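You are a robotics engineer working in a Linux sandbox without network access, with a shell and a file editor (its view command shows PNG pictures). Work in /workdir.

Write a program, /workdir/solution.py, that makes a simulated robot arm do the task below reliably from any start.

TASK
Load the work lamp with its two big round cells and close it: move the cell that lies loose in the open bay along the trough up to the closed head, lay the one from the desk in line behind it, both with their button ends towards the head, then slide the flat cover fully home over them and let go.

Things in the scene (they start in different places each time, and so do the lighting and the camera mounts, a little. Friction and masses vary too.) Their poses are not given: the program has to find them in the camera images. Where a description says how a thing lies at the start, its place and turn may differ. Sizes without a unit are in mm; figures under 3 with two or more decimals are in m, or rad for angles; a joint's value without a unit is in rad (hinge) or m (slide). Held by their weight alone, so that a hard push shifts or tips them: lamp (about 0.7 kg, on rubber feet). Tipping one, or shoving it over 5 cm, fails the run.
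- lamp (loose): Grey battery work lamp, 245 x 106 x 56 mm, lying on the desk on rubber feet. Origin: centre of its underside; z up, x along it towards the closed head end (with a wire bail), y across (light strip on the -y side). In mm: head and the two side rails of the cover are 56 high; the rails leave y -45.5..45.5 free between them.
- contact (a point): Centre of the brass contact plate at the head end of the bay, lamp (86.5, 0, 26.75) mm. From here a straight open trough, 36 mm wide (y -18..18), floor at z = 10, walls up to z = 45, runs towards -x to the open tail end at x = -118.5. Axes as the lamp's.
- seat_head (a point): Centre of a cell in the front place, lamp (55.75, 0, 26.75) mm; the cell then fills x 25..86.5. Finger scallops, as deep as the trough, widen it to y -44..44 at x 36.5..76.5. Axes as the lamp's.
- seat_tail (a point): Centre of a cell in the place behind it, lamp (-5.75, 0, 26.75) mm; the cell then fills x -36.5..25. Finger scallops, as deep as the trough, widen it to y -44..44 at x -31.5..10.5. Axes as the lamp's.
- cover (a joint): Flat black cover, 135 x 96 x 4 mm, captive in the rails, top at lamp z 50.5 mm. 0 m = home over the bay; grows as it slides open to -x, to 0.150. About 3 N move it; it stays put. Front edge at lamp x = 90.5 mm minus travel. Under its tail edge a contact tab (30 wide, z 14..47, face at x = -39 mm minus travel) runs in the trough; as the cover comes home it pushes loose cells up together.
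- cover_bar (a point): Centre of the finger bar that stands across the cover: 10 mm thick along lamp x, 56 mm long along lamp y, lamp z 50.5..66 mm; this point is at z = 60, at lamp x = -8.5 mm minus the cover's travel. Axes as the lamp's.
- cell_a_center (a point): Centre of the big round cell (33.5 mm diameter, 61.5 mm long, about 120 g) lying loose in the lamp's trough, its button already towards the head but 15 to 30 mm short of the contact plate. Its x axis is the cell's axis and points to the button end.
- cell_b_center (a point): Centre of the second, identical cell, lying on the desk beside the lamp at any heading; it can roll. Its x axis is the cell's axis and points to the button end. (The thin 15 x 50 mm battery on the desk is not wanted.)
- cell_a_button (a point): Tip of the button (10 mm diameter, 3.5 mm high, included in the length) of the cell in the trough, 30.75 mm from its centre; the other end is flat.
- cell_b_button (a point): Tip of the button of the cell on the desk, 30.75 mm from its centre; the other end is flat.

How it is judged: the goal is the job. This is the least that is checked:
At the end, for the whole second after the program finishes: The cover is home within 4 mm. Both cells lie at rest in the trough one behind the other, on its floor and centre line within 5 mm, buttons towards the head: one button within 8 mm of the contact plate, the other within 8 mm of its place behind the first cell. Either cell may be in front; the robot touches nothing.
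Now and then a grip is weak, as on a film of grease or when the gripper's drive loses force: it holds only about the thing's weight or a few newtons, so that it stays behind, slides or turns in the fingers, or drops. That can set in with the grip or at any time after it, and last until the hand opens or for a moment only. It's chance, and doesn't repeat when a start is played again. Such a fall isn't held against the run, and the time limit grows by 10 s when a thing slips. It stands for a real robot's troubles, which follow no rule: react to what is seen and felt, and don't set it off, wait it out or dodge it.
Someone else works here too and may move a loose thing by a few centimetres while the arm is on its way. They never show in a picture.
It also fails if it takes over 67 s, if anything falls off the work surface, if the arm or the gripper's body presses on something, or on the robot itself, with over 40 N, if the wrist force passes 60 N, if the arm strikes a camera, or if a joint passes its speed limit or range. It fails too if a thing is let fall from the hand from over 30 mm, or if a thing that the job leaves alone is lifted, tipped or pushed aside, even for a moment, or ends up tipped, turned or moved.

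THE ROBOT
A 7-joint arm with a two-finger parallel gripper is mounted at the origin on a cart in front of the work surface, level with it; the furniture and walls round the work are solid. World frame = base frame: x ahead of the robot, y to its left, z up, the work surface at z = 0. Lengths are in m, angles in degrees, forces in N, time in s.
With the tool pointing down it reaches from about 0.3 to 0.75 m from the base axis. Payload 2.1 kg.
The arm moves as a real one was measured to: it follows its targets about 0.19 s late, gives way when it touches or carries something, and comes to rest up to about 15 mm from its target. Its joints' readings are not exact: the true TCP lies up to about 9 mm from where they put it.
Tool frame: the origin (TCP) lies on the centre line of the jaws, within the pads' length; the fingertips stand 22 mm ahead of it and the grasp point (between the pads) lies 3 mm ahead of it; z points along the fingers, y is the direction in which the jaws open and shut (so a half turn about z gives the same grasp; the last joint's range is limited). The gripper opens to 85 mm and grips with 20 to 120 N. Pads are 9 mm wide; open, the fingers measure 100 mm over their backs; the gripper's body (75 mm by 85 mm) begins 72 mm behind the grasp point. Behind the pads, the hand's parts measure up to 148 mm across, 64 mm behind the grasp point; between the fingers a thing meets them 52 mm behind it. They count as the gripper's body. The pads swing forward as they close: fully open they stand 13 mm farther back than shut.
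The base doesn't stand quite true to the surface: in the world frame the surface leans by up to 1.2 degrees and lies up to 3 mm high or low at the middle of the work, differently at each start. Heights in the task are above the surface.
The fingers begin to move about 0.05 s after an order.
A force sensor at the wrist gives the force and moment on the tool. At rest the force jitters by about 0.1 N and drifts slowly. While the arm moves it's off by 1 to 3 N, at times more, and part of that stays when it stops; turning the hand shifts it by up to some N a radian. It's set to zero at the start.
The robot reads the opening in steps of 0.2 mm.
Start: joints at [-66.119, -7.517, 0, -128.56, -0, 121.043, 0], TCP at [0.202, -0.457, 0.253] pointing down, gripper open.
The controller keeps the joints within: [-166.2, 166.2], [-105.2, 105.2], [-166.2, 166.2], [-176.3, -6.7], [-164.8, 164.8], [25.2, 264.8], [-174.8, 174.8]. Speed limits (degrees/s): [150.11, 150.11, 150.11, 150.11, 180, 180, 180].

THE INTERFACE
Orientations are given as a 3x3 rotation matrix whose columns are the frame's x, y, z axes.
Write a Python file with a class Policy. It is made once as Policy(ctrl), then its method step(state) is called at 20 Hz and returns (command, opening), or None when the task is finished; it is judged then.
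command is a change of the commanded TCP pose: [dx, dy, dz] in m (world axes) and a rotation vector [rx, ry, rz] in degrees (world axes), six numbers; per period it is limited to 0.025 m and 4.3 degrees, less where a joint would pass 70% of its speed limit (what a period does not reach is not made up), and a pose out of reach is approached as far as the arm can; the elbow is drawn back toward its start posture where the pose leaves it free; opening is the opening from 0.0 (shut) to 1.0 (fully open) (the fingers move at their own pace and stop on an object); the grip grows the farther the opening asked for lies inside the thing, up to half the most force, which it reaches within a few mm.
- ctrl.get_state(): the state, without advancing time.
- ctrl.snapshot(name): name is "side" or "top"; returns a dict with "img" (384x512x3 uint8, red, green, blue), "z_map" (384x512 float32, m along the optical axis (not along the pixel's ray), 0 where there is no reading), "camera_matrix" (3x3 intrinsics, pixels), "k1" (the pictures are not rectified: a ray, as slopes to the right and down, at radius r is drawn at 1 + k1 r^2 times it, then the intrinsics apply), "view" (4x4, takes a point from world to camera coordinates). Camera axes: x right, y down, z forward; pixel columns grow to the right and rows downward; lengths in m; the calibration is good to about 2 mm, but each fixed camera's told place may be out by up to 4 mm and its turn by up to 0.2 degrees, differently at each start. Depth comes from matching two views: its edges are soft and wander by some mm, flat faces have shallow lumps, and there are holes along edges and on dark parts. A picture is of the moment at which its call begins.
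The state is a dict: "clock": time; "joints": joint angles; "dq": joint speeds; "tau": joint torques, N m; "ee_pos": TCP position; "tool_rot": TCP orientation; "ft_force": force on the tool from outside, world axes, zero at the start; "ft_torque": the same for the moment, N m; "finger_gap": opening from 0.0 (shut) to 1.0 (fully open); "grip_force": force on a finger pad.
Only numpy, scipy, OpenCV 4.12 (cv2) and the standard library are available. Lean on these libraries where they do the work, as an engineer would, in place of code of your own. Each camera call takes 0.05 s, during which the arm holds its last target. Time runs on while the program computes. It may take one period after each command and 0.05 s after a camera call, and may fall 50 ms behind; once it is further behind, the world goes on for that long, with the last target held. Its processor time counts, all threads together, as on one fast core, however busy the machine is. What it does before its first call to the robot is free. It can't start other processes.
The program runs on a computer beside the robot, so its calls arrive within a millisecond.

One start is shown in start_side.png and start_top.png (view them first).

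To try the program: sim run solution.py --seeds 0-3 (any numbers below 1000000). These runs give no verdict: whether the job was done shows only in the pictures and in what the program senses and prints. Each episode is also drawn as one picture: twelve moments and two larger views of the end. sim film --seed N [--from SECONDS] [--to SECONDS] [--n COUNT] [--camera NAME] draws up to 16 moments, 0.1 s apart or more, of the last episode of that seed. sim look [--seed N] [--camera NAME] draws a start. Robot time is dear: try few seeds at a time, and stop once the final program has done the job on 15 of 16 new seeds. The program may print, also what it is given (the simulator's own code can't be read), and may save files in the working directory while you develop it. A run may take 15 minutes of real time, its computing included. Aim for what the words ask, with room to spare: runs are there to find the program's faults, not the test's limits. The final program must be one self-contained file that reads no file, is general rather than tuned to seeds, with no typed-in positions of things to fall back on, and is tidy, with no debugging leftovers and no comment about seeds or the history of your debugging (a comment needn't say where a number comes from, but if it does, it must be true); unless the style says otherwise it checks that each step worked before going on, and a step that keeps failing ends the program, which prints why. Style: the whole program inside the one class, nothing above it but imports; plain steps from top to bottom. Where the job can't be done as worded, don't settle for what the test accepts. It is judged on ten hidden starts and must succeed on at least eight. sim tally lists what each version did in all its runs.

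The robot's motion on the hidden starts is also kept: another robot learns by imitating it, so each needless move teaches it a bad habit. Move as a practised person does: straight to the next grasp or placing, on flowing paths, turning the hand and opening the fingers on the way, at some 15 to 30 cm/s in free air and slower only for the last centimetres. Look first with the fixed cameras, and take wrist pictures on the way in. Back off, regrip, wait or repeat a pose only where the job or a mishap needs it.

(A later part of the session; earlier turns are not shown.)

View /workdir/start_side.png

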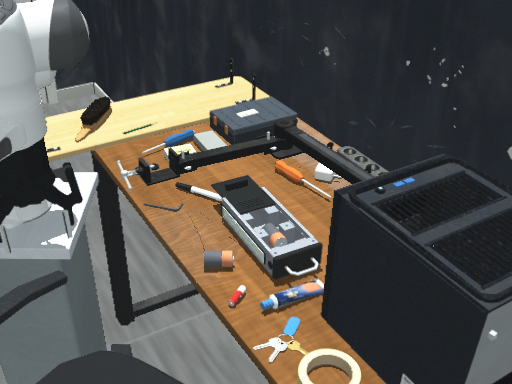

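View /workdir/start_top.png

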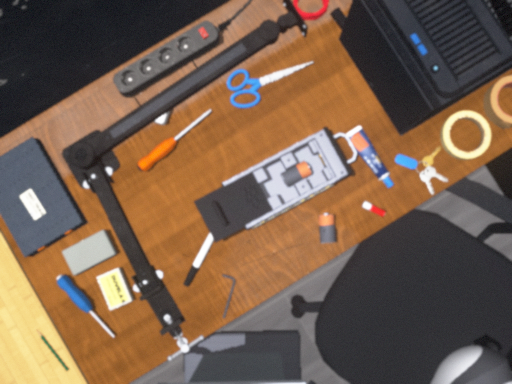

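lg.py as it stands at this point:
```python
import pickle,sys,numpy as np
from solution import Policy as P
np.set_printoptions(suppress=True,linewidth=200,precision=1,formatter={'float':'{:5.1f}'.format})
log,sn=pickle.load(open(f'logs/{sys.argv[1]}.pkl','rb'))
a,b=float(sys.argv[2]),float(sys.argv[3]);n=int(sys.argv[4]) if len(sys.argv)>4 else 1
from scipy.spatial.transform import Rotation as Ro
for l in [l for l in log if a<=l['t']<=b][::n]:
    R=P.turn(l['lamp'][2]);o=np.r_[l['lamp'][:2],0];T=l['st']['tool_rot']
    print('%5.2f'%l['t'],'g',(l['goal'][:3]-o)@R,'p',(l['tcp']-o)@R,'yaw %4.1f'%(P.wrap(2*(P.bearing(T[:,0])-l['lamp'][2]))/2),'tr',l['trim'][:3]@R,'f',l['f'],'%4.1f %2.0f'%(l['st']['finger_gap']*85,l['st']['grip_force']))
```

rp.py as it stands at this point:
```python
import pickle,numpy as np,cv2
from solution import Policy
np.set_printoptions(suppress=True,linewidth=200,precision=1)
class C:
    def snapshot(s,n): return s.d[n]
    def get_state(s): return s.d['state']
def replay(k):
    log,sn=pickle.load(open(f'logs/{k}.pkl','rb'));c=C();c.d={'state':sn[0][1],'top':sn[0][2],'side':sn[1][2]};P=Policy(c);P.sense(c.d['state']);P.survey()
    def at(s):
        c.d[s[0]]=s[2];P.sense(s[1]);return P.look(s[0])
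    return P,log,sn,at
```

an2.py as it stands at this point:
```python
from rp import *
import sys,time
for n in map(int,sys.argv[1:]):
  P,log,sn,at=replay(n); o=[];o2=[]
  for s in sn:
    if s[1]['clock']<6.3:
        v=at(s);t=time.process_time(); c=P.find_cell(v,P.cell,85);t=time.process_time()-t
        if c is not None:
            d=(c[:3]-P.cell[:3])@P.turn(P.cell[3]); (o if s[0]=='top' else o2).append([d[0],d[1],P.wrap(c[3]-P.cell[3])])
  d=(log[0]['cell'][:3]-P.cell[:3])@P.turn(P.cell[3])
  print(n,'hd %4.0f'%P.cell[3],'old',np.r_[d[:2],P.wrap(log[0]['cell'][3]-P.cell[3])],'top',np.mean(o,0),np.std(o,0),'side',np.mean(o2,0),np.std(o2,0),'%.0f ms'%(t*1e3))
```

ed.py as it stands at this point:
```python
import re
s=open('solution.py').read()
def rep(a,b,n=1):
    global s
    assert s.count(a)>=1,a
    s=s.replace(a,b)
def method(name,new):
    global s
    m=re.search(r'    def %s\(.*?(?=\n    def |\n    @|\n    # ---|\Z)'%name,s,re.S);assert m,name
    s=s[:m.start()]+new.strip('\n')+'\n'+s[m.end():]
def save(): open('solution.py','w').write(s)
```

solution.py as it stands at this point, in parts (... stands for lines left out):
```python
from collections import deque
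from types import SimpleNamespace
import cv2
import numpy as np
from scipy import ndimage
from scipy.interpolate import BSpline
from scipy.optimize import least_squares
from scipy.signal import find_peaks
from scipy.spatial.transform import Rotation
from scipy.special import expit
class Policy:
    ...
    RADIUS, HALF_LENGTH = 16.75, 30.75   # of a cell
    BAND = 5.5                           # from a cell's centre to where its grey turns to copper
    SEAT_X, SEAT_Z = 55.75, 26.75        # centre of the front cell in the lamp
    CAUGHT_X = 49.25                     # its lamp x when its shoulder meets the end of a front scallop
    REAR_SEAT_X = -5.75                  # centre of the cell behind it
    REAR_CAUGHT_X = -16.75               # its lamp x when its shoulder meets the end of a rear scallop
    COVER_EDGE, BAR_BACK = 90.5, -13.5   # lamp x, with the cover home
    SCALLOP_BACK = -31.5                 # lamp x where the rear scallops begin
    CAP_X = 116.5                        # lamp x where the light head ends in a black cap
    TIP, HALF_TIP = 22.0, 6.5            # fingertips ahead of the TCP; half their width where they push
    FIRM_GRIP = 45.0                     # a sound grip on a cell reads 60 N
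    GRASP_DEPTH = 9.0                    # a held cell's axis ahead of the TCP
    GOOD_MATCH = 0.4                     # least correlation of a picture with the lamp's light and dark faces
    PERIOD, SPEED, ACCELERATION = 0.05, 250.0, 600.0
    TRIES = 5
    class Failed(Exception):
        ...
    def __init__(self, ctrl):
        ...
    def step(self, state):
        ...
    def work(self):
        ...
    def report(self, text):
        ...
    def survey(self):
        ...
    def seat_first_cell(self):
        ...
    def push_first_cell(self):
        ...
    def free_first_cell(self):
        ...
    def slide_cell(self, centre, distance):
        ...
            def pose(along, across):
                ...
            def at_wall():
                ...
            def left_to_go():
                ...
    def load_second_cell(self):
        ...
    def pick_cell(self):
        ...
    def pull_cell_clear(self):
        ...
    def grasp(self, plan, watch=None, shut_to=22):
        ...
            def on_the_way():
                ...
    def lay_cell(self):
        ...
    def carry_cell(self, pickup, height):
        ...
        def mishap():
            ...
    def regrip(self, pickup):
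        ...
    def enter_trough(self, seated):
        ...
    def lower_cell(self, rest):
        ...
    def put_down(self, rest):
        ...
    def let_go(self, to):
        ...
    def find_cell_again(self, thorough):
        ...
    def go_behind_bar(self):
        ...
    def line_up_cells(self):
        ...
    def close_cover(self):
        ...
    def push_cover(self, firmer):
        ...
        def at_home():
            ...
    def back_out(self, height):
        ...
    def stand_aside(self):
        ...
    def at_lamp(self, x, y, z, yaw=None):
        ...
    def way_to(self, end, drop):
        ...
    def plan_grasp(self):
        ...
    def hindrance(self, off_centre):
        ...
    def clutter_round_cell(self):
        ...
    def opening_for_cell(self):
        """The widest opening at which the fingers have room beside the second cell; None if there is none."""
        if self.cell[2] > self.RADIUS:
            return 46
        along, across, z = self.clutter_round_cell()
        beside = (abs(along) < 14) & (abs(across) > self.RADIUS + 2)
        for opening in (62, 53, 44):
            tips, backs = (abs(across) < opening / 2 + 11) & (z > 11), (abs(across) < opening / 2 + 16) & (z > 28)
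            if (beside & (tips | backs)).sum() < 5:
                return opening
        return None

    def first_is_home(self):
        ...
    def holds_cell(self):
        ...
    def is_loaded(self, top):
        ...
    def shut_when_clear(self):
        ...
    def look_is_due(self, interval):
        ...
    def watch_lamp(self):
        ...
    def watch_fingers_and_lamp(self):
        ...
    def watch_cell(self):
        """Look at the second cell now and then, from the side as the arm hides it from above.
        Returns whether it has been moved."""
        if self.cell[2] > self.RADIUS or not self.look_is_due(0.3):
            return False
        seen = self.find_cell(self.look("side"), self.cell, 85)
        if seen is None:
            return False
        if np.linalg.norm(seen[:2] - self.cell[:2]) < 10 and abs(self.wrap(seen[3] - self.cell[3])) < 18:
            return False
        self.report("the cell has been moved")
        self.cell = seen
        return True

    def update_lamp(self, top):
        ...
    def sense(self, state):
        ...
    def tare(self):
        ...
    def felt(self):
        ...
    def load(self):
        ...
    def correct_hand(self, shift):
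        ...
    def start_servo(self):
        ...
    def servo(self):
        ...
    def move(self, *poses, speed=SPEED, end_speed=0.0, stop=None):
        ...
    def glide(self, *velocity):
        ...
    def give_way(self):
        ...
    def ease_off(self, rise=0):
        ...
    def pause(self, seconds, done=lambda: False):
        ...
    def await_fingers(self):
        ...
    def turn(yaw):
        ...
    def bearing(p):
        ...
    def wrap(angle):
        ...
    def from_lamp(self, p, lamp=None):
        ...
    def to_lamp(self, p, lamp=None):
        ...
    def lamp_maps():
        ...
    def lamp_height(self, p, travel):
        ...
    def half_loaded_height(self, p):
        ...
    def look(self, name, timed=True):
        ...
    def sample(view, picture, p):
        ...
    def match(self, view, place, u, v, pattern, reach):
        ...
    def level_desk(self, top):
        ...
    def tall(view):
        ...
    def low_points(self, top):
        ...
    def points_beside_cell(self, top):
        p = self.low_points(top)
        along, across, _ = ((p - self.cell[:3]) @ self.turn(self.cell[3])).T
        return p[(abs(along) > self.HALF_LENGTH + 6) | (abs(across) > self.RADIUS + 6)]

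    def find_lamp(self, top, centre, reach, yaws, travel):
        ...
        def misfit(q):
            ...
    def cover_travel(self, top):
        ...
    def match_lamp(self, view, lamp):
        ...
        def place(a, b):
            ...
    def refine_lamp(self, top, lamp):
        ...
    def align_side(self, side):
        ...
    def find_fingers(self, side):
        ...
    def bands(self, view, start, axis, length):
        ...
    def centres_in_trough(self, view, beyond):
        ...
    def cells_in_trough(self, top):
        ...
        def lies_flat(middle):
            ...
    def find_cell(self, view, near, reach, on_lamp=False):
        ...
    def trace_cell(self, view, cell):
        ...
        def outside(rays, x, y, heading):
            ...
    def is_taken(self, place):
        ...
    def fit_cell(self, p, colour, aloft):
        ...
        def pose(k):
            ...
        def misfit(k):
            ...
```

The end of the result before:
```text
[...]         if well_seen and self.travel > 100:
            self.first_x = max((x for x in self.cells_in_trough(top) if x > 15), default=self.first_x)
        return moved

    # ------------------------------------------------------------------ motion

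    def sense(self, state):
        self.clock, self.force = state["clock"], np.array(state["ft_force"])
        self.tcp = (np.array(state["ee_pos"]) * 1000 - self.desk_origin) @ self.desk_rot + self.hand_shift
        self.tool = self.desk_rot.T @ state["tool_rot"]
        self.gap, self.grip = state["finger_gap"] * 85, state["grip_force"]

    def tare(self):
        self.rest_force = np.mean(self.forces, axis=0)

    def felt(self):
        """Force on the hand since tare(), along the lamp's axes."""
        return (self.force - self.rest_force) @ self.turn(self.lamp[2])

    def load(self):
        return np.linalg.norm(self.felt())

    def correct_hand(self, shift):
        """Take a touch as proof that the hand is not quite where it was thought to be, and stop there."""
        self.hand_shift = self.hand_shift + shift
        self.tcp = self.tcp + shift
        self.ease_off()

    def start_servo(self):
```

```bash
cd /workdir && python lg.py 57 5.5 31 10 | cut -c1-75,100-; cat > an2.py <<'E'
from rp import *
import sys,time
for n in map(int,sys.argv[1:]):
  P,log,sn,at=replay(n); o=[]
  for s in sn:
    if s[0]=='side' and 4<s[1]['clock']<11.5:
        v=at(s);c=P.find_cell(v,P.cell,85); o.append('-' if c is None else '%.0f/%.0f'%(np.linalg.norm(c[:2]-P.cell[:2]),P.wrap(c[3]-P.cell[3])))
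  print(n,*o)
E
OPENBLAS_NUM_THREADS=1 python an2.py $(seq 29 56)
```

View /workdir/pics/film_84_24.png

```text
 5.54 g [ 14.3   4.0  55.5] p [ 18.6   4.0  51.5] yaw  0.0 tr [  0.9   1.0 1.0]  9.1  1
 6.04 g [ 12.0  -7.0 103.6] p [ 17.3   5.8  89.9] yaw  0.1 tr [ -0.9  -0.8 1.4] 15.0  0
 6.54 g [ 28.0 -76.3 111.9] p [ 17.5 -45.9 107.2] yaw 18.0 tr [ -2.4  -0.4 0.6] 79.9  0
 7.04 g [ 42.0 -136.7  82.1] p [ 37.7 -116.5 102.5] yaw 46.1 tr [ -2.7   1.  1.0] 79.9  0
 7.54 g [ 42.4 -138.6  44.3] p [ 40.6 -139.8  63.4] yaw 56.6 tr [ -0.2   1.  0.6] 79.9  0
 8.04 g [ 42.4 -138.6  23.8] p [ 40.6 -139.1  25.0] yaw 56.9 tr [  2.2   2. -0.1] 79.9  0
 8.54 g [ 39.9 -142.4  30.8] p [ 44.8 -136.2  24.4] yaw 57.0 tr [ -0.4  -0.  3.0] 58.0 68
 9.04 g [ 23.3 -167.9  34.0] p [ 23.2 -166.7  29.4] yaw 57.0 tr [  0.6   0.  0.1] 58.0 67
 9.54 g [ 23.3 -167.9  24.3] p [ 23.4 -169.2  34.7] yaw 56.9 tr [  1.4   2.  0.9] 58.0 67
10.04 g [ 22.3 -168.8  24.4] p [ 22.8 -168.1  23.9] yaw 56.9 tr [  1.8   3.  1.7] 63.9  0
10.54 g [ 22.3 -168.8  25.9] p [ 22.8 -168.2  23.9] yaw 56.9 tr [  0.9   2.  2.0] 70.1  0
11.04 g [ 22.8 -168.3  97.2] p [ 25.5 -167.4  54.6] yaw 56.8 tr [ -1.0   1.  0.8] 72.0  0
11.64 g [ 22.8 -168.3 105.5] p [ 20.4 -170.5 106.2] yaw 56.9 tr [ -1.5   1.  1.3] 65.9  0
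12.24 g [ 22.9 -169.0 106.5] p [ 19.4 -170.7 105.6] yaw 82.3 tr [  1.9   4.  1.9] 62.0  0
12.84 g [ 23.0 -169.6  86.1] p [ 21.1 -171.1 101.6] yaw -55.9 tr [  3.6   5   2.0] 62.0  0
13.39 g [ 23.0 -169.7  46.3] p [ 24.1 -166.9  58.9] yaw -35.3 tr [  3.6   4  -0.7] 62.0  0
13.89 g [ 23.0 -169.7  25.8] p [ 24.0 -164.9  29.3] yaw -34.6 tr [  2.0  -1   0.2] 62.0  0
14.39 g [ 23.0 -169.7  25.8] p [ 26.0 -167.3  24.9] yaw -34.0 tr [ -1.0  -6  -0.0] 62.0  0
14.94 g [ 23.0 -169.7  42.2] p [ 24.4 -168.9  23.7] yaw -33.7 tr [ -3.3  -7  -1.1] 30.0 61
15.49 g [ 21.8 -163.6  98.4] p [ 21.7 -171.9  92.2] yaw -34.1 tr [ -2.5  -5  -0.9] 30.0 61
16.09 g [ 12.7 -117.6 108.6] p [ 10.7 -138.5 107.7] yaw -61.7 tr [  2.4  -1  -0.4] 30.0 61
16.64 g [  6.7 -98.4 109.6] p [  6.2 -94.1 109.9] yaw 82.7 tr [  4.7  -0.7 0.4] 38.1  0
17.14 g [-10.6 -109.7 141.5] p [  8.6 -101.3 114.6] yaw 74.2 tr [  2.9  -2. -1.4] 46.0  0
17.64 g [-104.1 -151.1 150.0] p [-66.2 -136.5 150.6] yaw 73.7 tr [ -0.0  -2  -0.4] 46.0  0
18.24 g [-112.2 -154.6 150.0] p [-113.3 -158.4 153.2] yaw 73.9 tr [ -0.2   2  -0.6] 46.0  0
18.79 g [-82.8 -143.9 138.6] p [-106.5 -149.7 146.9] yaw 67.0 tr [  2.0   5   0.3] 79.9  0
19.29 g [-37.7 -127.5 113.9] p [-58.1 -131.4 125.0] yaw 37.0 tr [  3.4   2. -1.3] 79.9  0
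19.79 g [ -8.8 -117.0  68.8] p [-14.2 -120.1  88.6] yaw  7.1 tr [  3.0   2.  0.1] 79.9  0
20.29 g [ -8.8 -117.0  33.8] p [ -6.2 -117.4  48.0] yaw  0.7 tr [  1.4   3.  0.0] 79.9  0
20.79 g [ -8.8 -117.0  23.8] p [ -7.2 -115.1  23.6] yaw  0.1 tr [ -1.8   1. -0.9] 74.0  0
21.29 g [-22.7 -117.0  34.1] p [ -6.3 -114.2  24.8] yaw -0.2 tr [ -5.6  -2. -0.2] 56.8 64
21.79 g [-43.8 -117.1  31.1] p [-47.2 -122.2  33.2] yaw  0.2 tr [ -1.9   4.  0.3] 56.8 64
22.29 g [-43.8 -117.1  22.7] p [-47.0 -119.2  31.7] yaw -0.0 tr [  2.0   7.  0.3] 56.8 64
22.79 g [-46.2 -118.7  24.8] p [-44.8 -116.7  24.8] yaw -0.1 tr [  2.9   6.  1.2] 62.7  0
23.29 g [-46.0 -118.5  33.8] p [-45.0 -116.6  24.7] yaw -0.1 tr [  1.1   3.  1.4] 70.8  0
23.79 g [-44.9 -116.7 103.6] p [-46.0 -112.9  75.0] yaw  0.1 tr [  0.4   0.  1.4] 70.8  0
24.29 g [-60.4 -125.5 145.4] p [-48.0 -118.0 114.2] yaw  0.2 tr [  3.2  -2. -0.3] 70.8  0
24.79 g [-112.1 -154.6 150.0] p [-98.0 -148.4 149.6] yaw  0.1 tr [  1.0  -2   2.1] 70.8  0
25.44 g [-108.1 -152.7 148.1] p [-114.7 -157.8 151.8] yaw  0.1 tr [  3.3   2   1.1] 64.7  0
26.04 g [-73.8 -137.0 128.2] p [-88.2 -140.2 137.5] yaw 23.2 tr [  5.6   3.  1.6] 62.0  0
26.64 g [-39.9 -121.4  86.1] p [-50.9 -125.0 106.9] yaw 63.8 tr [  5.3   0.  2.2] 62.0  0
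27.19 g [-37.6 -120.4  46.3] p [-35.2 -121.8  59.4] yaw 81.8 tr [  2.5   2. -1.1] 62.0  0
27.69 g [-37.7 -120.4  25.8] p [-37.2 -120.9  29.3] yaw 83.2 tr [  1.5   2. -1.3] 62.0  0
28.24 g [-37.7 -120.4  31.7] p [-35.6 -118.2  26.4] yaw 83.2 tr [ -1.1   0.  0.9] 29.7 61
28.79 g [-37.1 -117.9  98.6] p [-35.4 -117.8  74.1] yaw 83.0 tr [ -3.6  -1. -1.8] 29.7 61
29.34 g [-26.8 -70.8 112.3] p [-34.0 -100.8 111.5] yaw 66.8 tr [ -3.1   1.3-1.6] 29.7 61
29.94 g [-14.4 -13.9 107.0] p [-20.4 -38.9 111.0] yaw 28.3 tr [ -0.7   3.3 1.8] 29.7 61
30.49 g [-11.4  -0.0  82.4] p [-11.2   0.8  88.6] yaw  2.7 tr [ -1.3   3.5 0.3] 29.7 61
30.99 g [-11.4  -0.0  57.4] p [-10.0   1.1  71.2] yaw  0.5 tr [ -1.5   4.1 0.4] 29.7 61
29 3/1 3/2 3/1 3/1 3/1 3/2
30 2/-0 2/-0 2/-0 2/0 2/0 2/-0 2/-0 2/-0 2/-0
31 2/1 2/1 2/1 2/1 2/1
32 2/-2 2/-2 2/-2 2/-2 2/-2 2/-2 2/1 2/1 2/1
33 2/-0 2/-0 2/-0 2/-0 2/-0 2/-0
34 2/-2
35 2/0 2/0 2/0 2/0 2/0
36 4/-2 4/-2 4/-2 4/-1 3/-1
37 3/0 3/1 2/0 2/1 2/1 3/2
38 2/-2
39 2/-2 2/-2 2/-2 2/-2 2/-2 2/-2 2/-1
40 2/-0 2/-0 2/-0 2/0 2/0 2/-0 2/-0 2/-0 2/-0
41 1/-0 1/-0 1/0 1/-1 1/-1 1/-1 21/-0 21/-0 21/-0
42 3/2 3/2 3/2 3/1 3/2 3/3 62/55 61/54 61/54 61/53
43 1/-0 1/0 1/-0 1/-0 1/-0
44 2/0 2/0 2/1 1/0 2/-0 - - -
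45 1/-0 1/0 1/-0 1/-0 1/-0
46 0/0 0/0 0/1 1/0 1/-0
47 3/0 3/0 3/0 3/0 3/0 3/0
48 1/0 1/-0 1/-0 2/-0 2/-0 3/2 3/2 3/2
49 2/1 2/1 2/1 2/2 2/1
50 2/1 2/1 2/1 2/1 2/2
51 1/2 1/2 1/2 1/2 1/2
52 1/-0 1/-0 1/0 1/-0 1/0
53 0/2 0/2 0/2 0/2 0/2
54 2/-2 2/-2 2/-2 2/-2 2/-2
55 0/2 0/2 0/2 0/2 0/2
56 1/2 1/2 1/2 1/2 1/2
```

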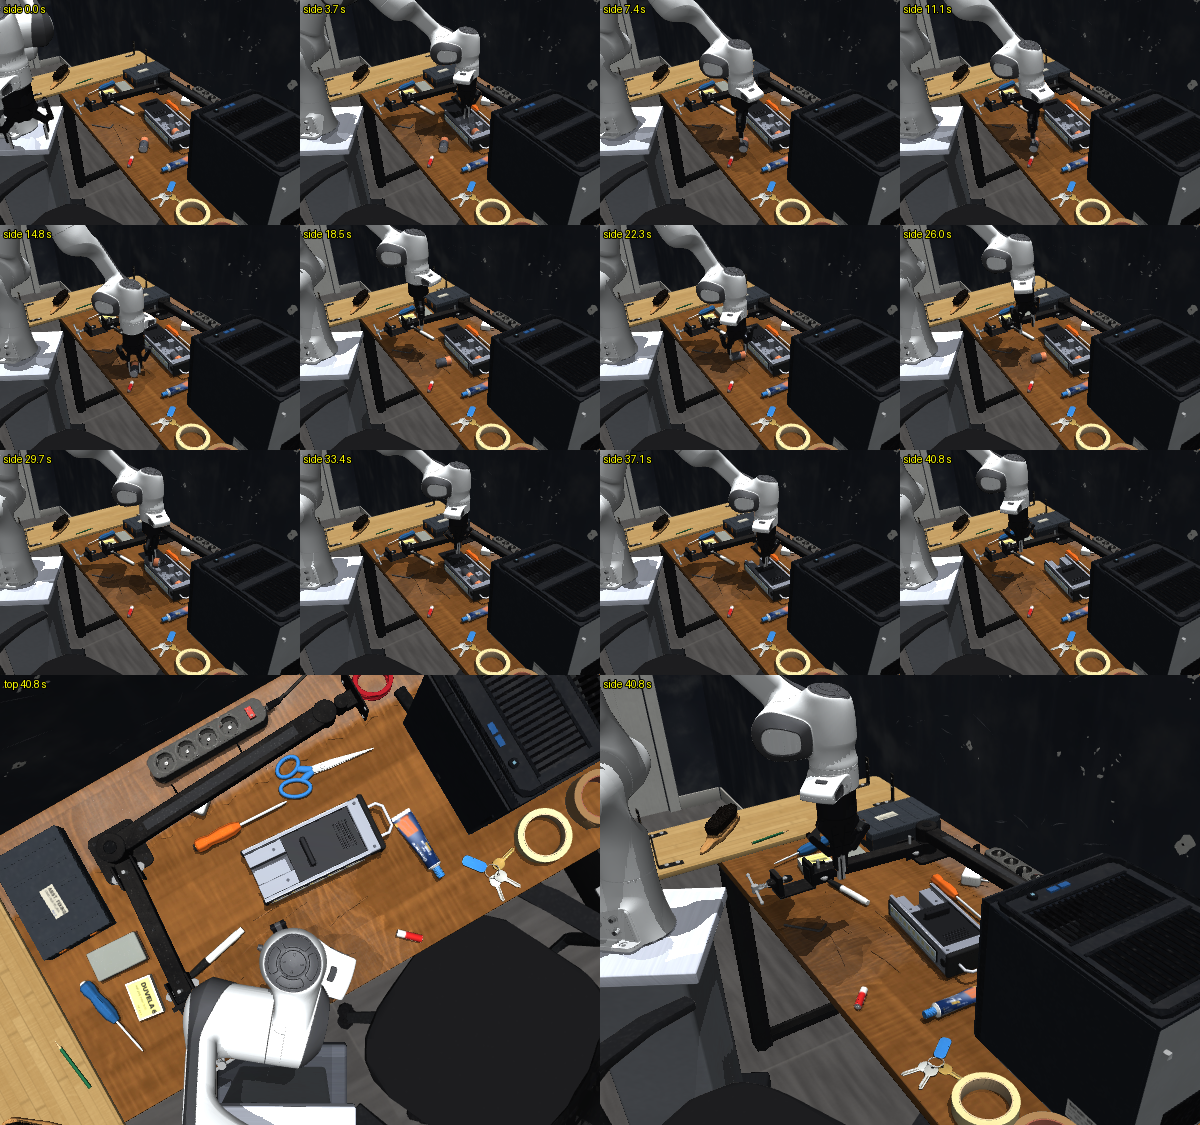

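```bash
cd /workdir && OPENBLAS_NUM_THREADS=1 python - <<'E'
from rp import *
P,log,sn,at=replay(57)
for s in sn:
    if s[0]=='top' and 17.5<s[1]['clock']<26:
        v=at(s);P.cell=P.find_cell(v,P.lamp,400);P.clutter=P.points_beside_cell(v)
        a,c,z=P.clutter_round_cell();m=(abs(a)<14)&(abs(c)<42)&(z>11)
        print(s[1]['clock'],P.opening_for_cell(),m.sum(),np.c_[a,c,z][m][::3].round().tolist())
E
sim tally | tail -22
```

```text
18.1417 None 17 [[13.0, -24.0, 17.0], [7.0, -23.0, 22.0], [3.0, -26.0, 12.0], [-1.0, -24.0, 18.0], [-5.0, -24.0, 21.0], [-10.0, -24.0, 18.0]]
18.1917 None 19 [[14.0, -24.0, 23.0], [9.0, -24.0, 17.0], [4.0, -24.0, 19.0], [-0.0, -24.0, 15.0], [-3.0, -26.0, 11.0], [-8.0, -26.0, 11.0], [-12.0, -26.0, 13.0]]
18.3417 None 16 [[13.0, -23.0, 27.0], [11.0, -25.0, 19.0], [7.0, -23.0, 21.0], [3.0, -26.0, 16.0], [-3.0, -25.0, 13.0], [-12.0, -23.0, 16.0]]
25.0917 62 0 []
25.1417 62 0 []
25.2917 62 0 []
versions 1-17: 57 runs
version 18, devB.py: 1 runs, on seeds 17; peak wrist force 6 N, highest fall 62 mm, largest shift of a thing to be left alone 0 mm
version 19, devC.py: 1 runs, on seeds 18; peak wrist force 10 N, highest fall 15 mm, largest shift of a thing to be left alone 0 mm
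version 20, devD.py: 1 runs, on seeds 19; peak wrist force 13 N, highest fall 24 mm, largest shift of a thing to be left alone 2 mm
version 21, devC.py: 1 runs, on seeds 18; peak wrist force 13 N, highest fall 15 mm, largest shift of a thing to be left alone 0 mm
version 22, devD.py: 1 runs, on seeds 19; peak wrist force 8 N, highest fall 24 mm, largest shift of a thing to be left alone 0 mm
version 23, devC.py: 3 runs, on seeds 18,20-21; peak wrist force 11 N, highest fall 18 mm, largest shift of a thing to be left alone 17 mm
version 24, devC.py: 1 runs, on seeds 21; peak wrist force 4 N, highest fall 14 mm, largest shift of a thing to be left alone 0 mm
version 25, devE.py: 2 runs, on seeds 22-23; peak wrist force 7 N, highest fall 0 mm, largest shift of a thing to be left alone 0 mm
version 26, solution.py: 11 runs, on seeds 100-110; peak wrist force 10 N, highest fall 0 mm, largest shift of a thing to be left alone 0 mm
version 27, dev.py: 1 runs, on seeds 110; peak wrist force 8 N, highest fall 0 mm, largest shift of a thing to be left alone 0 mm
version 28, dev.py: 3 runs, on seeds 10,23,110; peak wrist force 6 N, highest fall 0 mm, largest shift of a thing to be left alone 0 mm
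version 29, devE.py: 1 runs, on seeds 24; peak wrist force 10 N, highest fall 64 mm, largest shift of a thing to be left alone 0 mm
The program as it stands hasn't run.
```

```bash
cd /workdir && python - <<'E'
from ed import *
rep("""        return p[(abs(along) > self.HALF_LENGTH + 6) | (abs(across) > self.RADIUS + 6)]
""","""        return p[(abs(along) > self.HALF_LENGTH + 8) | (abs(across) > self.RADIUS + 11)]   # its edges are soft
""")
rep("""        beside = (abs(along) < 14) & (abs(across) > self.RADIUS + 2)
""","")
rep("if (beside & (tips | backs)).sum() < 5:","if ((abs(along) < 14) & (tips | backs)).sum() < 5:")
rep("self.cell[:2]) < 10 and abs(self.wrap(seen[3] - self.cell[3])) < 18","self.cell[:2]) < 7 and abs(self.wrap(seen[3] - self.cell[3])) < 5")
save()
E
OPENBLAS_NUM_THREADS=1 python - <<'E'
from rp import *
o=[]
for n in range(22,58):
    P,log,sn,at=replay(n); o.append(P.opening_for_cell())
print(o)
E
awk 'length>120' solution.py; grep -n -i "seed\|debug\|print(" solution.py; sed -n '/def start_servo/,/def move/p' solution.py; sim run solution.py --seeds 200-205
```

```text
[62, 62, 62, 62, 62, 62, 62, 62, 62, 62, 62, 62, 62, 62, 62, 62, 62, 62, 62, 62, 62, 62, 62, 62, 62, 62, 62, 62, 62, 62, 62, 62, 62, 62, 62, 62]
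63:            print(f"Stopped at {self.clock:.1f} s: {reason}")
78:        print(f"{self.clock:5.1f} s  {text}")
    def start_servo(self):
        self.sense(self.ctrl.get_state())
        self.goal = np.append(self.tcp, self.bearing(self.tool[:, 0]))
        self.velocity = np.zeros(4)
        self.sent = np.append(self.goal, [0, 0])   # the pose commanded so far, with its tilt about x and y
        self.queue = deque([self.sent] * 3, maxlen=3)
        self.model, self.model_rate, self.trim = self.sent.copy(), np.zeros(6), np.zeros(6)
        self.sliding, self.last_goal = np.zeros(2), self.goal.copy()
        self.steer_sideways = True
        self.served, self.opening, self.last_sighting = self.clock, self.gap, 0.0

    def servo(self):
        """The command that brings the hand to self.goal. The arm is modelled as a delay and a damped spring;
        what it falls short of that model, mostly by friction, is added to the command."""
        self.sense(self.ctrl.get_state())
        radial = self.turn(self.bearing(self.tcp))
        swing = np.append(radial[:, 1], [0, 0, 0])   # the arm is quicker round its base
        damping = np.diag([13.5, 13.5, 13.5, 12, 9, 9]) - 4.5 * np.outer(swing, swing)
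        for _ in range(round((self.clock - self.served) / self.PERIOD)):
            for _ in range(5):
                self.model_rate += (85 * (self.queue[0] - self.model) - damping @ self.model_rate) * self.PERIOD / 5
                self.model += self.model_rate * self.PERIOD / 5
            self.queue.append(self.queue[-1])
            self.served += self.PERIOD
        lean = Rotation.from_matrix(self.tool) * Rotation.from_euler("xz", [180, self.model[3]], degrees=True).inv()
        tilt_x, tilt_y, twist = lean.as_rotvec(degrees=True)
        reached = np.r_[self.tcp - self.hand_shift, self.model[3] + twist, tilt_x, tilt_y]
        change = self.model - reached - self.trim
        if not self.steer_sideways:
            across = self.turn(self.lamp[2])[:, 1]
            change[:3] -= across * (change[:3] @ across)
        pace = np.linalg.norm(self.model_rate[:4] * [1, 1, 1, 3])
        limit = np.array([18, 18, 18, 3, 3, 3])
        gain = np.array([0.35, 0.35, 0.35, 0.15, 0.1, 0.1]) / (1 + (pace / 130) ** 2)
        gain[3] /= 1 + (self.model_rate[3] / 8) ** 2   # a trim learnt in mid-turn would overshoot its end
        self.trim = np.clip(self.trim + gain * change, -limit, limit)
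        lead = (damping[:3, :3] - 9 * np.eye(3)) / 85 @ self.velocity[:3]   # evens out the lag
        moved, self.last_goal = (self.goal - self.last_goal)[:3] @ radial, self.goal.copy()
        # Friction in the shoulder and elbow turns round with the hand's motion outwards and downwards.
        self.sliding = np.clip(self.sliding + np.array([moved[0] - 0.26 * moved[2], -moved[2]]) / 5, -1, 1)
        outwards, downwards = self.sliding
        friction = np.append(radial @ [3.4 * outwards + 2.6 * downwards, 0, -1.9 * outwards], [0, 0, 0])
        change = np.r_[self.goal[:3] + lead - self.hand_shift, self.goal[3], 0, 0] + self.trim + friction - self.sent
        change[:3] *= 24 / max(np.linalg.norm(change[:3]), 24)
        change[3:] *= 4.2 / max(np.linalg.norm(change[3:]), 4.2)
        before, self.sent = self.sent, self.sent + change
        self.queue[-1] = self.sent - friction
        old, new = (Rotation.from_euler("zxy", pose[3:], degrees=True) for pose in (before, self.sent))
        return np.append(self.desk_rot @ change[:3] / 1000, self.desk_rot @ (new * old.inv()).as_rotvec(degrees=True))

    def move(self, *poses, speed=SPEED, end_speed=0.0, stop=None):
seed 200: ran (28.9 s, 0.55 s of it while the program computed)
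  peaks (forces smoothed over 0.04 s; joint_speed as a share of its limit): {'wrist_N': 8.01, 'joint_speed': 0.4}
  printed:
      5.2 s  first cell pushed up to the head
      8.1 s  the grip has gone weak; setting the cell down for a new one
     14.2 s  second cell set down in the trough
     16.0 s  both cells lie in the trough, at x = 55 and -14
     16.0 s  the second cell lies too far back; sliding it up
     25.5 s  cover pushed (+2.0 mm from where it should stop)
     27.4 s  the lamp is seen 5 mm and 2 degrees from where it was
     27.4 s  done: both cells are in, and the cover is seen 0.0 mm from home
seed 201: ran (21.55 s, 0.45 s of it while the program computed)
  peaks (forces smoothed over 0.04 s; joint_speed as a share of its limit): {'wrist_N': 6.28, 'joint_speed': 0.44}
  printed:
      5.4 s  first cell pushed up to the head
     12.9 s  second cell set down in the trough
     14.8 s  both cells lie in the trough, at x = 56 and -7
     18.4 s  cover pushed (+0.5 mm from where it should stop)
     20.2 s  done: both cells are in, and the cover is seen 0.4 mm from home
seed 202: ran (20.16 s, 0.41 s of it while the program computed)
  peaks (forces smoothed over 0.04 s; joint_speed as a share of its limit): {'wrist_N': 6.92, 'joint_speed': 0.31}
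  printed:
      5.5 s  first cell pushed up to the head
     11.7 s  second cell set down in the trough
     13.4 s  both cells lie in the trough, at x = 54 and -12
     17.0 s  cover pushed (+0.7 mm from where it should stop)
     18.8 s  done: both cells are in, and the cover is seen 0.1 mm from home
seed 203: ran (25.59 s, 0.39 s of it while the program computed)
  peaks (forces smoothed over 0.04 s; joint_speed as a share of its limit): {'wrist_N': 7.25, 'joint_speed': 0.32}
  printed:
      5.3 s  first cell pushed up to the head
      8.5 s  the grip has gone weak; setting the cell down for a new one
     11.0 s  the grip has gone weak; setting the cell down for a new one
     16.9 s  second cell set down in the trough
     18.7 s  both cells lie in the trough, at x = 54 and -13
     22.4 s  cover pushed (+0.8 mm from where it should stop)
     24.2 s  done: both cells are in, and the cover is seen 0.0 mm from home
seed 204: ran (21.29 s, 0.39 s of it while the program computed)
  peaks (forces smoothed over 0.04 s; joint_speed as a share of its limit): {'wrist_N': 5.59, 'joint_speed': 0.42}
  printed:
      5.3 s  first cell pushed up to the head
     12.8 s  second cell set down in the trough
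     14.6 s  both cells lie in the trough, at x = 54 and -9
     18.1 s  cover pushed (+0.1 mm from where it should stop)
     19.9 s  done: both cells are in, and the cover is seen 0.2 mm from home
seed 205: ran (23.14 s, 0.44 s of it while the program computed)
  peaks (forces smoothed over 0.04 s; joint_speed as a share of its limit): {'wrist_N': 5.96, 'joint_speed': 0.32}
  printed:
      5.5 s  first cell pushed up to the head
      8.8 s  the grip has gone weak; setting the cell down for a new one
     14.5 s  second cell set down in the trough
     16.3 s  both cells lie in the trough, at x = 55 and -10
     19.9 s  cover pushed (+0.7 mm from where it should stop)
     21.8 s  done: both cells are in, and the cover is seen 0.4 mm from home
seed 200 drawn, picture: /workdir/pics/film_90_200.png
seed 201 drawn, picture: /workdir/pics/film_90_201.png
seed 202 drawn, picture: /workdir/pics/film_90_202.png
seed 203 drawn, picture: /workdir/pics/film_90_203.png
seed 204 drawn, picture: /workdir/pics/film_90_204.png
seed 205 drawn, picture: /workdir/pics/film_90_205.png
6 run
```

```bash
cd /workdir && sim run solution.py --seeds 206-210
```

View /workdir/pics/film_90_200.png

```text
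seed 206: ran (31.89 s, 0.39 s of it while the program computed)
  peaks (forces smoothed over 0.04 s; joint_speed as a share of its limit): {'wrist_N': 8.86, 'joint_speed': 0.47}
  printed:
      5.5 s  first cell pushed up to the head
     10.3 s  the grip has gone weak; setting the cell down for a new one
     16.9 s  second cell set down in the trough
     18.7 s  both cells lie in the trough, at x = 55 and -14
     18.7 s  the second cell lies too far back; sliding it up
     28.6 s  cover pushed (-0.0 mm from where it should stop)
     30.5 s  done: both cells are in, and the cover is seen 0.4 mm from home
seed 207: ran (20.38 s, 0.43 s of it while the program computed)
  peaks (forces smoothed over 0.04 s; joint_speed as a share of its limit): {'wrist_N': 6.13, 'joint_speed': 0.36}
  printed:
      5.4 s  first cell pushed up to the head
     11.7 s  second cell set down in the trough
     13.5 s  both cells lie in the trough, at x = 55 and -12
     17.1 s  cover pushed (+0.3 mm from where it should stop)
     19.0 s  done: both cells are in, and the cover is seen 0.5 mm from home
seed 208: ran (23.17 s, 0.52 s of it while the program computed)
  peaks (forces smoothed over 0.04 s; joint_speed as a share of its limit): {'wrist_N': 5.88, 'joint_speed': 0.41}
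  printed:
      5.3 s  first cell pushed up to the head
      8.1 s  the grip has gone weak; setting the cell down for a new one
     14.3 s  second cell set down in the trough
     16.1 s  both cells lie in the trough, at x = 56 and -10
     19.8 s  cover pushed (+1.4 mm from where it should stop)
     21.7 s  the lamp is seen 3 mm and 1 degrees from where it was
     21.7 s  done: both cells are in, and the cover is seen 0.2 mm from home
seed 209: ran (21.62 s, 0.38 s of it while the program computed)
  peaks (forces smoothed over 0.04 s; joint_speed as a share of its limit): {'wrist_N': 6.15, 'joint_speed': 0.41}
  printed:
      5.5 s  first cell pushed up to the head
     13.1 s  second cell set down in the trough
     14.9 s  both cells lie in the trough, at x = 55 and -10
     18.4 s  cover pushed (+0.3 mm from where it should stop)
     20.3 s  done: both cells are in, and the cover is seen 0.9 mm from home
seed 210: ran (22.27 s, 0.37 s of it while the program computed)
  peaks (forces smoothed over 0.04 s; joint_speed as a share of its limit): {'wrist_N': 5.59, 'joint_speed': 0.41}
  printed:
      5.2 s  first cell pushed up to the head
     13.9 s  second cell set down in the trough
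     15.6 s  both cells lie in the trough, at x = 56 and -6
     19.1 s  cover pushed (+0.6 mm from where it should stop)
     20.9 s  done: both cells are in, and the cover is seen 0.5 mm from home
seed 206 drawn, picture: /workdir/pics/film_95_206.png
seed 207 drawn, picture: /workdir/pics/film_95_207.png
seed 208 drawn, picture: /workdir/pics/film_95_208.png
seed 209 drawn, picture: /workdir/pics/film_95_209.png
seed 210 drawn, picture: /workdir/pics/film_95_210.png
5 run
```

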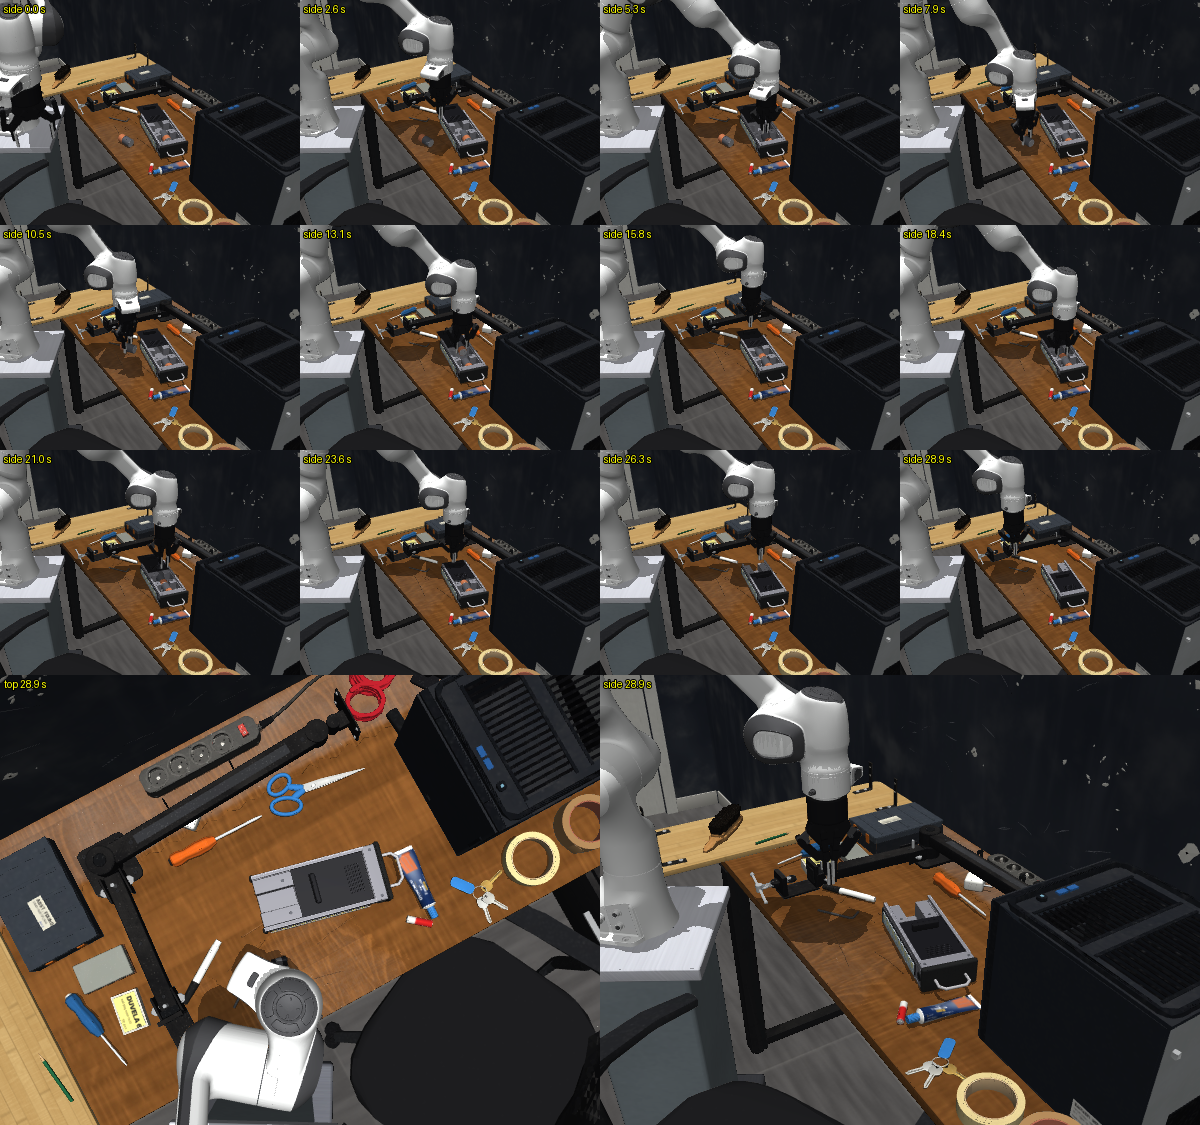

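```bash
cd /workdir && OPENBLAS_NUM_THREADS=1 python - <<'E'
from rp import *
R=[]
for n in (29,31,33,35,36,37,39,40,54,55,56,30,32,38):
    P,log,sn,at=replay(n)
    def L(l): return (l['tcp']-np.r_[l['lamp'][:2],0])@P.turn(l['lamp'][2])
    j=[k for k in range(1,len(log)) if log[k]['op']==50 and log[k-1]['op']==22 and L(log[k])[0]<20][-1]
    g=[k for k in range(j) if log[k]['op']==22 and log[k]['st']['grip_force']>50 and L(log[k])[1]<-80 and L(log[k])[2]<30 and log[k-3]['st']['grip_force']<5][-1]
    off=((log[g]['tcp']-P.cell[:3])@P.turn(P.cell[3]))[0]
    s=[s for s in sn if s[0]=='top' and s[1]['clock']>log[j]['t']]
    if not s: continue
    P.lamp=log[j]['lamp']; f=P.cells_in_trough(at(s[0]))
    print(n,'off %.1f'%off,'hand-goal %.1f'%(L(log[j-1])[0]-L(dict(log[j-8],tcp=log[j-8]['goal'][:3]))[0]),'hand-cell %.1f'%(L(log[j-1])[0]-f[0]),f); R.append((off,L(log[j-1])[0]-f[0]))
R=np.array(R);print(R[:,1].mean(),R[:,1].std(),(R[:,1]-R[:,0]).mean(),(R[:,1]-R[:,0]).std())
E
```

```text
29 off -3.0 hand-goal 1.3 hand-cell 0.4 [np.float64(-9.25), np.float64(54.75)]
31 off -0.7 hand-goal 1.3 hand-cell -0.2 [np.float64(-13.0), np.float64(55.0)]
33 off 2.4 hand-goal -0.5 hand-cell 1.6 [np.float64(-12.75), np.float64(55.25)]
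35 off 1.4 hand-goal 0.3 hand-cell 1.8 [np.float64(-15.5), np.float64(54.5)]
36 off 0.9 hand-goal 0.5 hand-cell 0.5 [np.float64(-11.5), np.float64(54.0)]
37 off -3.0 hand-goal 1.2 hand-cell 0.9 [np.float64(-9.75), np.float64(54.75)]
39 off 1.4 hand-goal 0.4 hand-cell -1.1 [np.float64(-12.0), np.float64(54.0)]
40 off -2.0 hand-goal 3.5 hand-cell 1.1 [np.float64(-12.75), np.float64(54.75)]
54 off 1.0 hand-goal 0.7 hand-cell 0.5 [np.float64(-10.5), np.float64(54.0)]
55 off -3.0 hand-goal 1.3 hand-cell -1.9 [np.float64(-7.5), np.float64(54.0)]
56 off -1.8 hand-goal 1.7 hand-cell -0.0 [np.float64(-9.0), np.float64(55.0)]
30 off -1.7 hand-goal 2.1 hand-cell 1.0 [np.float64(-14.25), np.float64(55.25)]
32 off -5.4 hand-goal 1.4 hand-cell -1.2 [np.float64(-8.25), np.float64(54.75)]
38 off 0.7 hand-goal 0.2 hand-cell -1.8 [np.float64(-11.5), np.float64(55.0)]
0.10222192947578547 1.1527071768110138 1.0116553372785269 2.166040820766474
```

```bash
cd /workdir && sim run solution.py --seeds 211-215; sim tally | tail -4
```

```text
seed 211: ran (19.79 s, 0.44 s of it while the program computed)
  peaks (forces smoothed over 0.04 s; joint_speed as a share of its limit): {'wrist_N': 5.4, 'joint_speed': 0.31}
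  printed:
      5.2 s  first cell pushed up to the head
     11.2 s  second cell set down in the trough
     13.0 s  both cells lie in the trough, at x = 54 and -10
     16.6 s  cover pushed (+1.5 mm from where it should stop)
     18.4 s  done: both cells are in, and the cover is seen 0.1 mm from home
seed 212: ran (19.95 s, 0.4 s of it while the program computed)
  peaks (forces smoothed over 0.04 s; joint_speed as a share of its limit): {'wrist_N': 6.35, 'joint_speed': 0.36}
  printed:
      5.3 s  first cell pushed up to the head
     11.4 s  second cell set down in the trough
     13.2 s  both cells lie in the trough, at x = 54 and -12
     16.8 s  cover pushed (+0.3 mm from where it should stop)
     18.6 s  done: both cells are in, and the cover is seen 0.1 mm from home
seed 213: ran (29.71 s, 0.41 s of it while the program computed)
  peaks (forces smoothed over 0.04 s; joint_speed as a share of its limit): {'wrist_N': 6.45, 'joint_speed': 0.35}
  printed:
      5.7 s  first cell pushed up to the head
      9.3 s  the grip has gone weak; setting the cell down for a new one
     16.1 s  second cell set down in the trough
     17.8 s  both cells lie in the trough, at x = 56 and -16
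     17.8 s  the second cell lies too far back; sliding it up
     26.5 s  cover pushed (+0.2 mm from where it should stop)
     28.4 s  done: both cells are in, and the cover is seen 0.9 mm from home
seed 214: ran (22.42 s, 0.42 s of it while the program computed)
  peaks (forces smoothed over 0.04 s; joint_speed as a share of its limit): {'wrist_N': 6.66, 'joint_speed': 0.41}
  printed:
      5.3 s  first cell pushed up to the head
     13.8 s  second cell set down in the trough
     15.6 s  both cells lie in the trough, at x = 54 and -10
     19.2 s  cover pushed (+0.9 mm from where it should stop)
     21.1 s  done: both cells are in, and the cover is seen 0.6 mm from home
seed 215: ran (21.48 s, 0.38 s of it while the program computed)
  peaks (forces smoothed over 0.04 s; joint_speed as a share of its limit): {'wrist_N': 6.17, 'joint_speed': 0.44}
  printed:
      5.5 s  first cell pushed up to the head
     12.8 s  second cell set down in the trough
     14.7 s  both cells lie in the trough, at x = 55 and -8
     18.3 s  cover pushed (+0.5 mm from where it should stop)
     20.1 s  done: both cells are in, and the cover is seen 0.2 mm from home
seed 211 drawn, picture: /workdir/pics/film_100_211.png
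seed 212 drawn, picture: /workdir/pics/film_100_212.png
seed 213 drawn, picture: /workdir/pics/film_100_213.png
seed 214 drawn, picture: /workdir/pics/film_100_214.png
seed 215 drawn, picture: /workdir/pics/film_100_215.png
5 run
version 27, dev.py: 1 runs, on seeds 110; peak wrist force 8 N, highest fall 0 mm, largest shift of a thing to be left alone 0 mm
version 28, dev.py: 3 runs, on seeds 10,23,110; peak wrist force 6 N, highest fall 0 mm, largest shift of a thing to be left alone 0 mm
version 29, devE.py: 1 runs, on seeds 24; peak wrist force 10 N, highest fall 64 mm, largest shift of a thing to be left alone 0 mm
version 30, solution.py as it stands: 16 runs, on seeds 200-215; peak wrist force 9 N, highest fall 1 mm, largest shift of a thing to be left alone 0 mm
```

View /workdir/pics/film_100_213.png

```bash
cd /workdir && head -14 solution.py; wc -l solution.py; grep -c "open(" solution.py; grep -nE "^[^ #]" solution.py | tail -2
```

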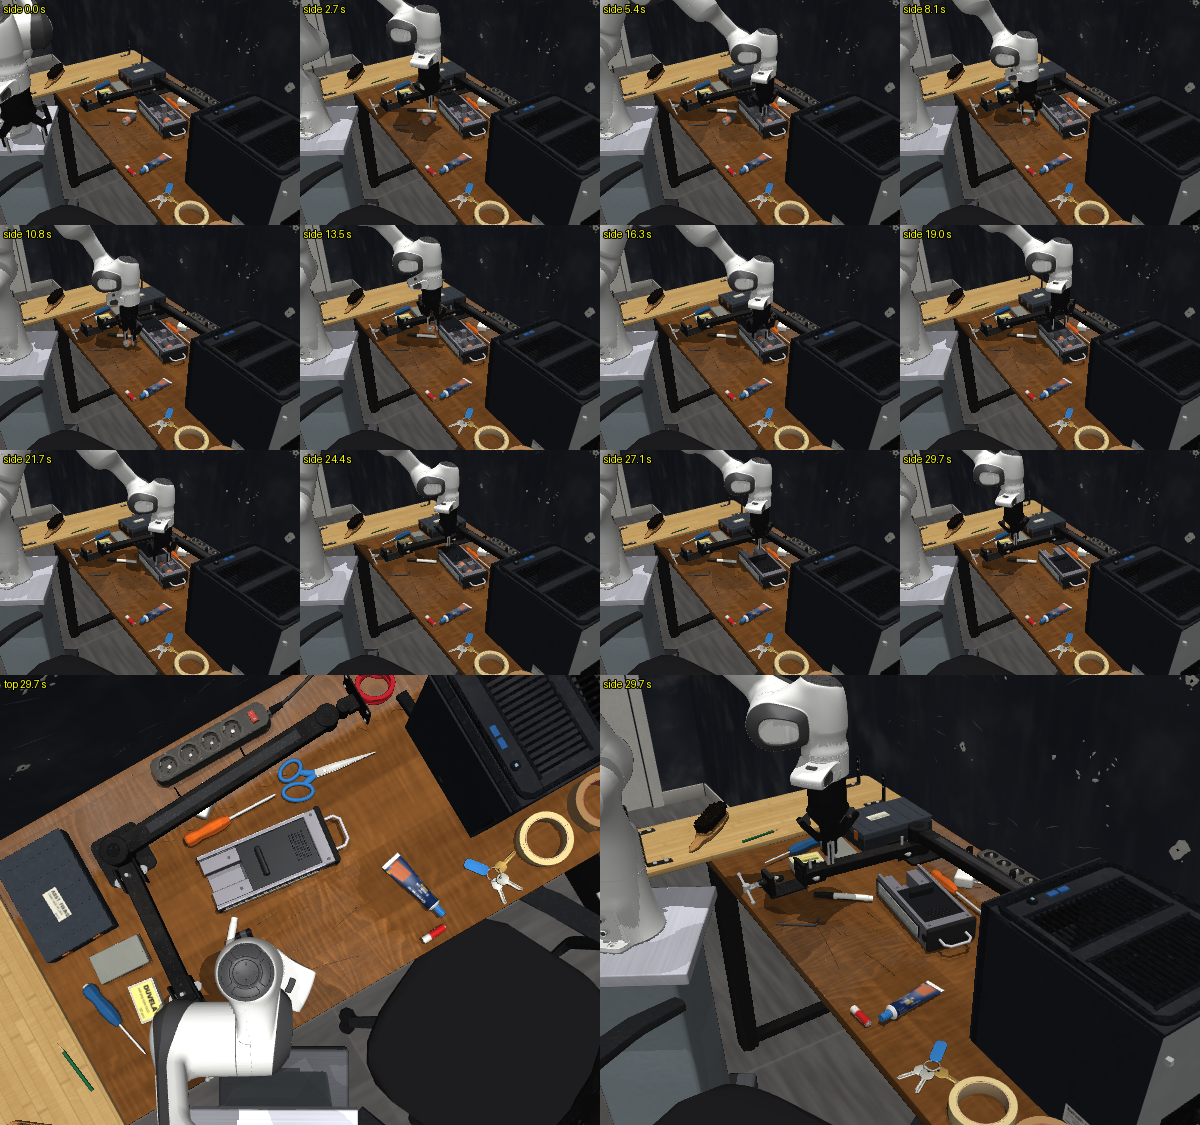

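```text
from collections import deque
from types import SimpleNamespace

import cv2
import numpy as np
from scipy import ndimage
from scipy.interpolate import BSpline
from scipy.optimize import least_squares
from scipy.signal import find_peaks
from scipy.spatial.transform import Rotation
from scipy.special import expit


class Policy:
1050 solution.py
0
11:from scipy.special import expit
14:class Policy:
```

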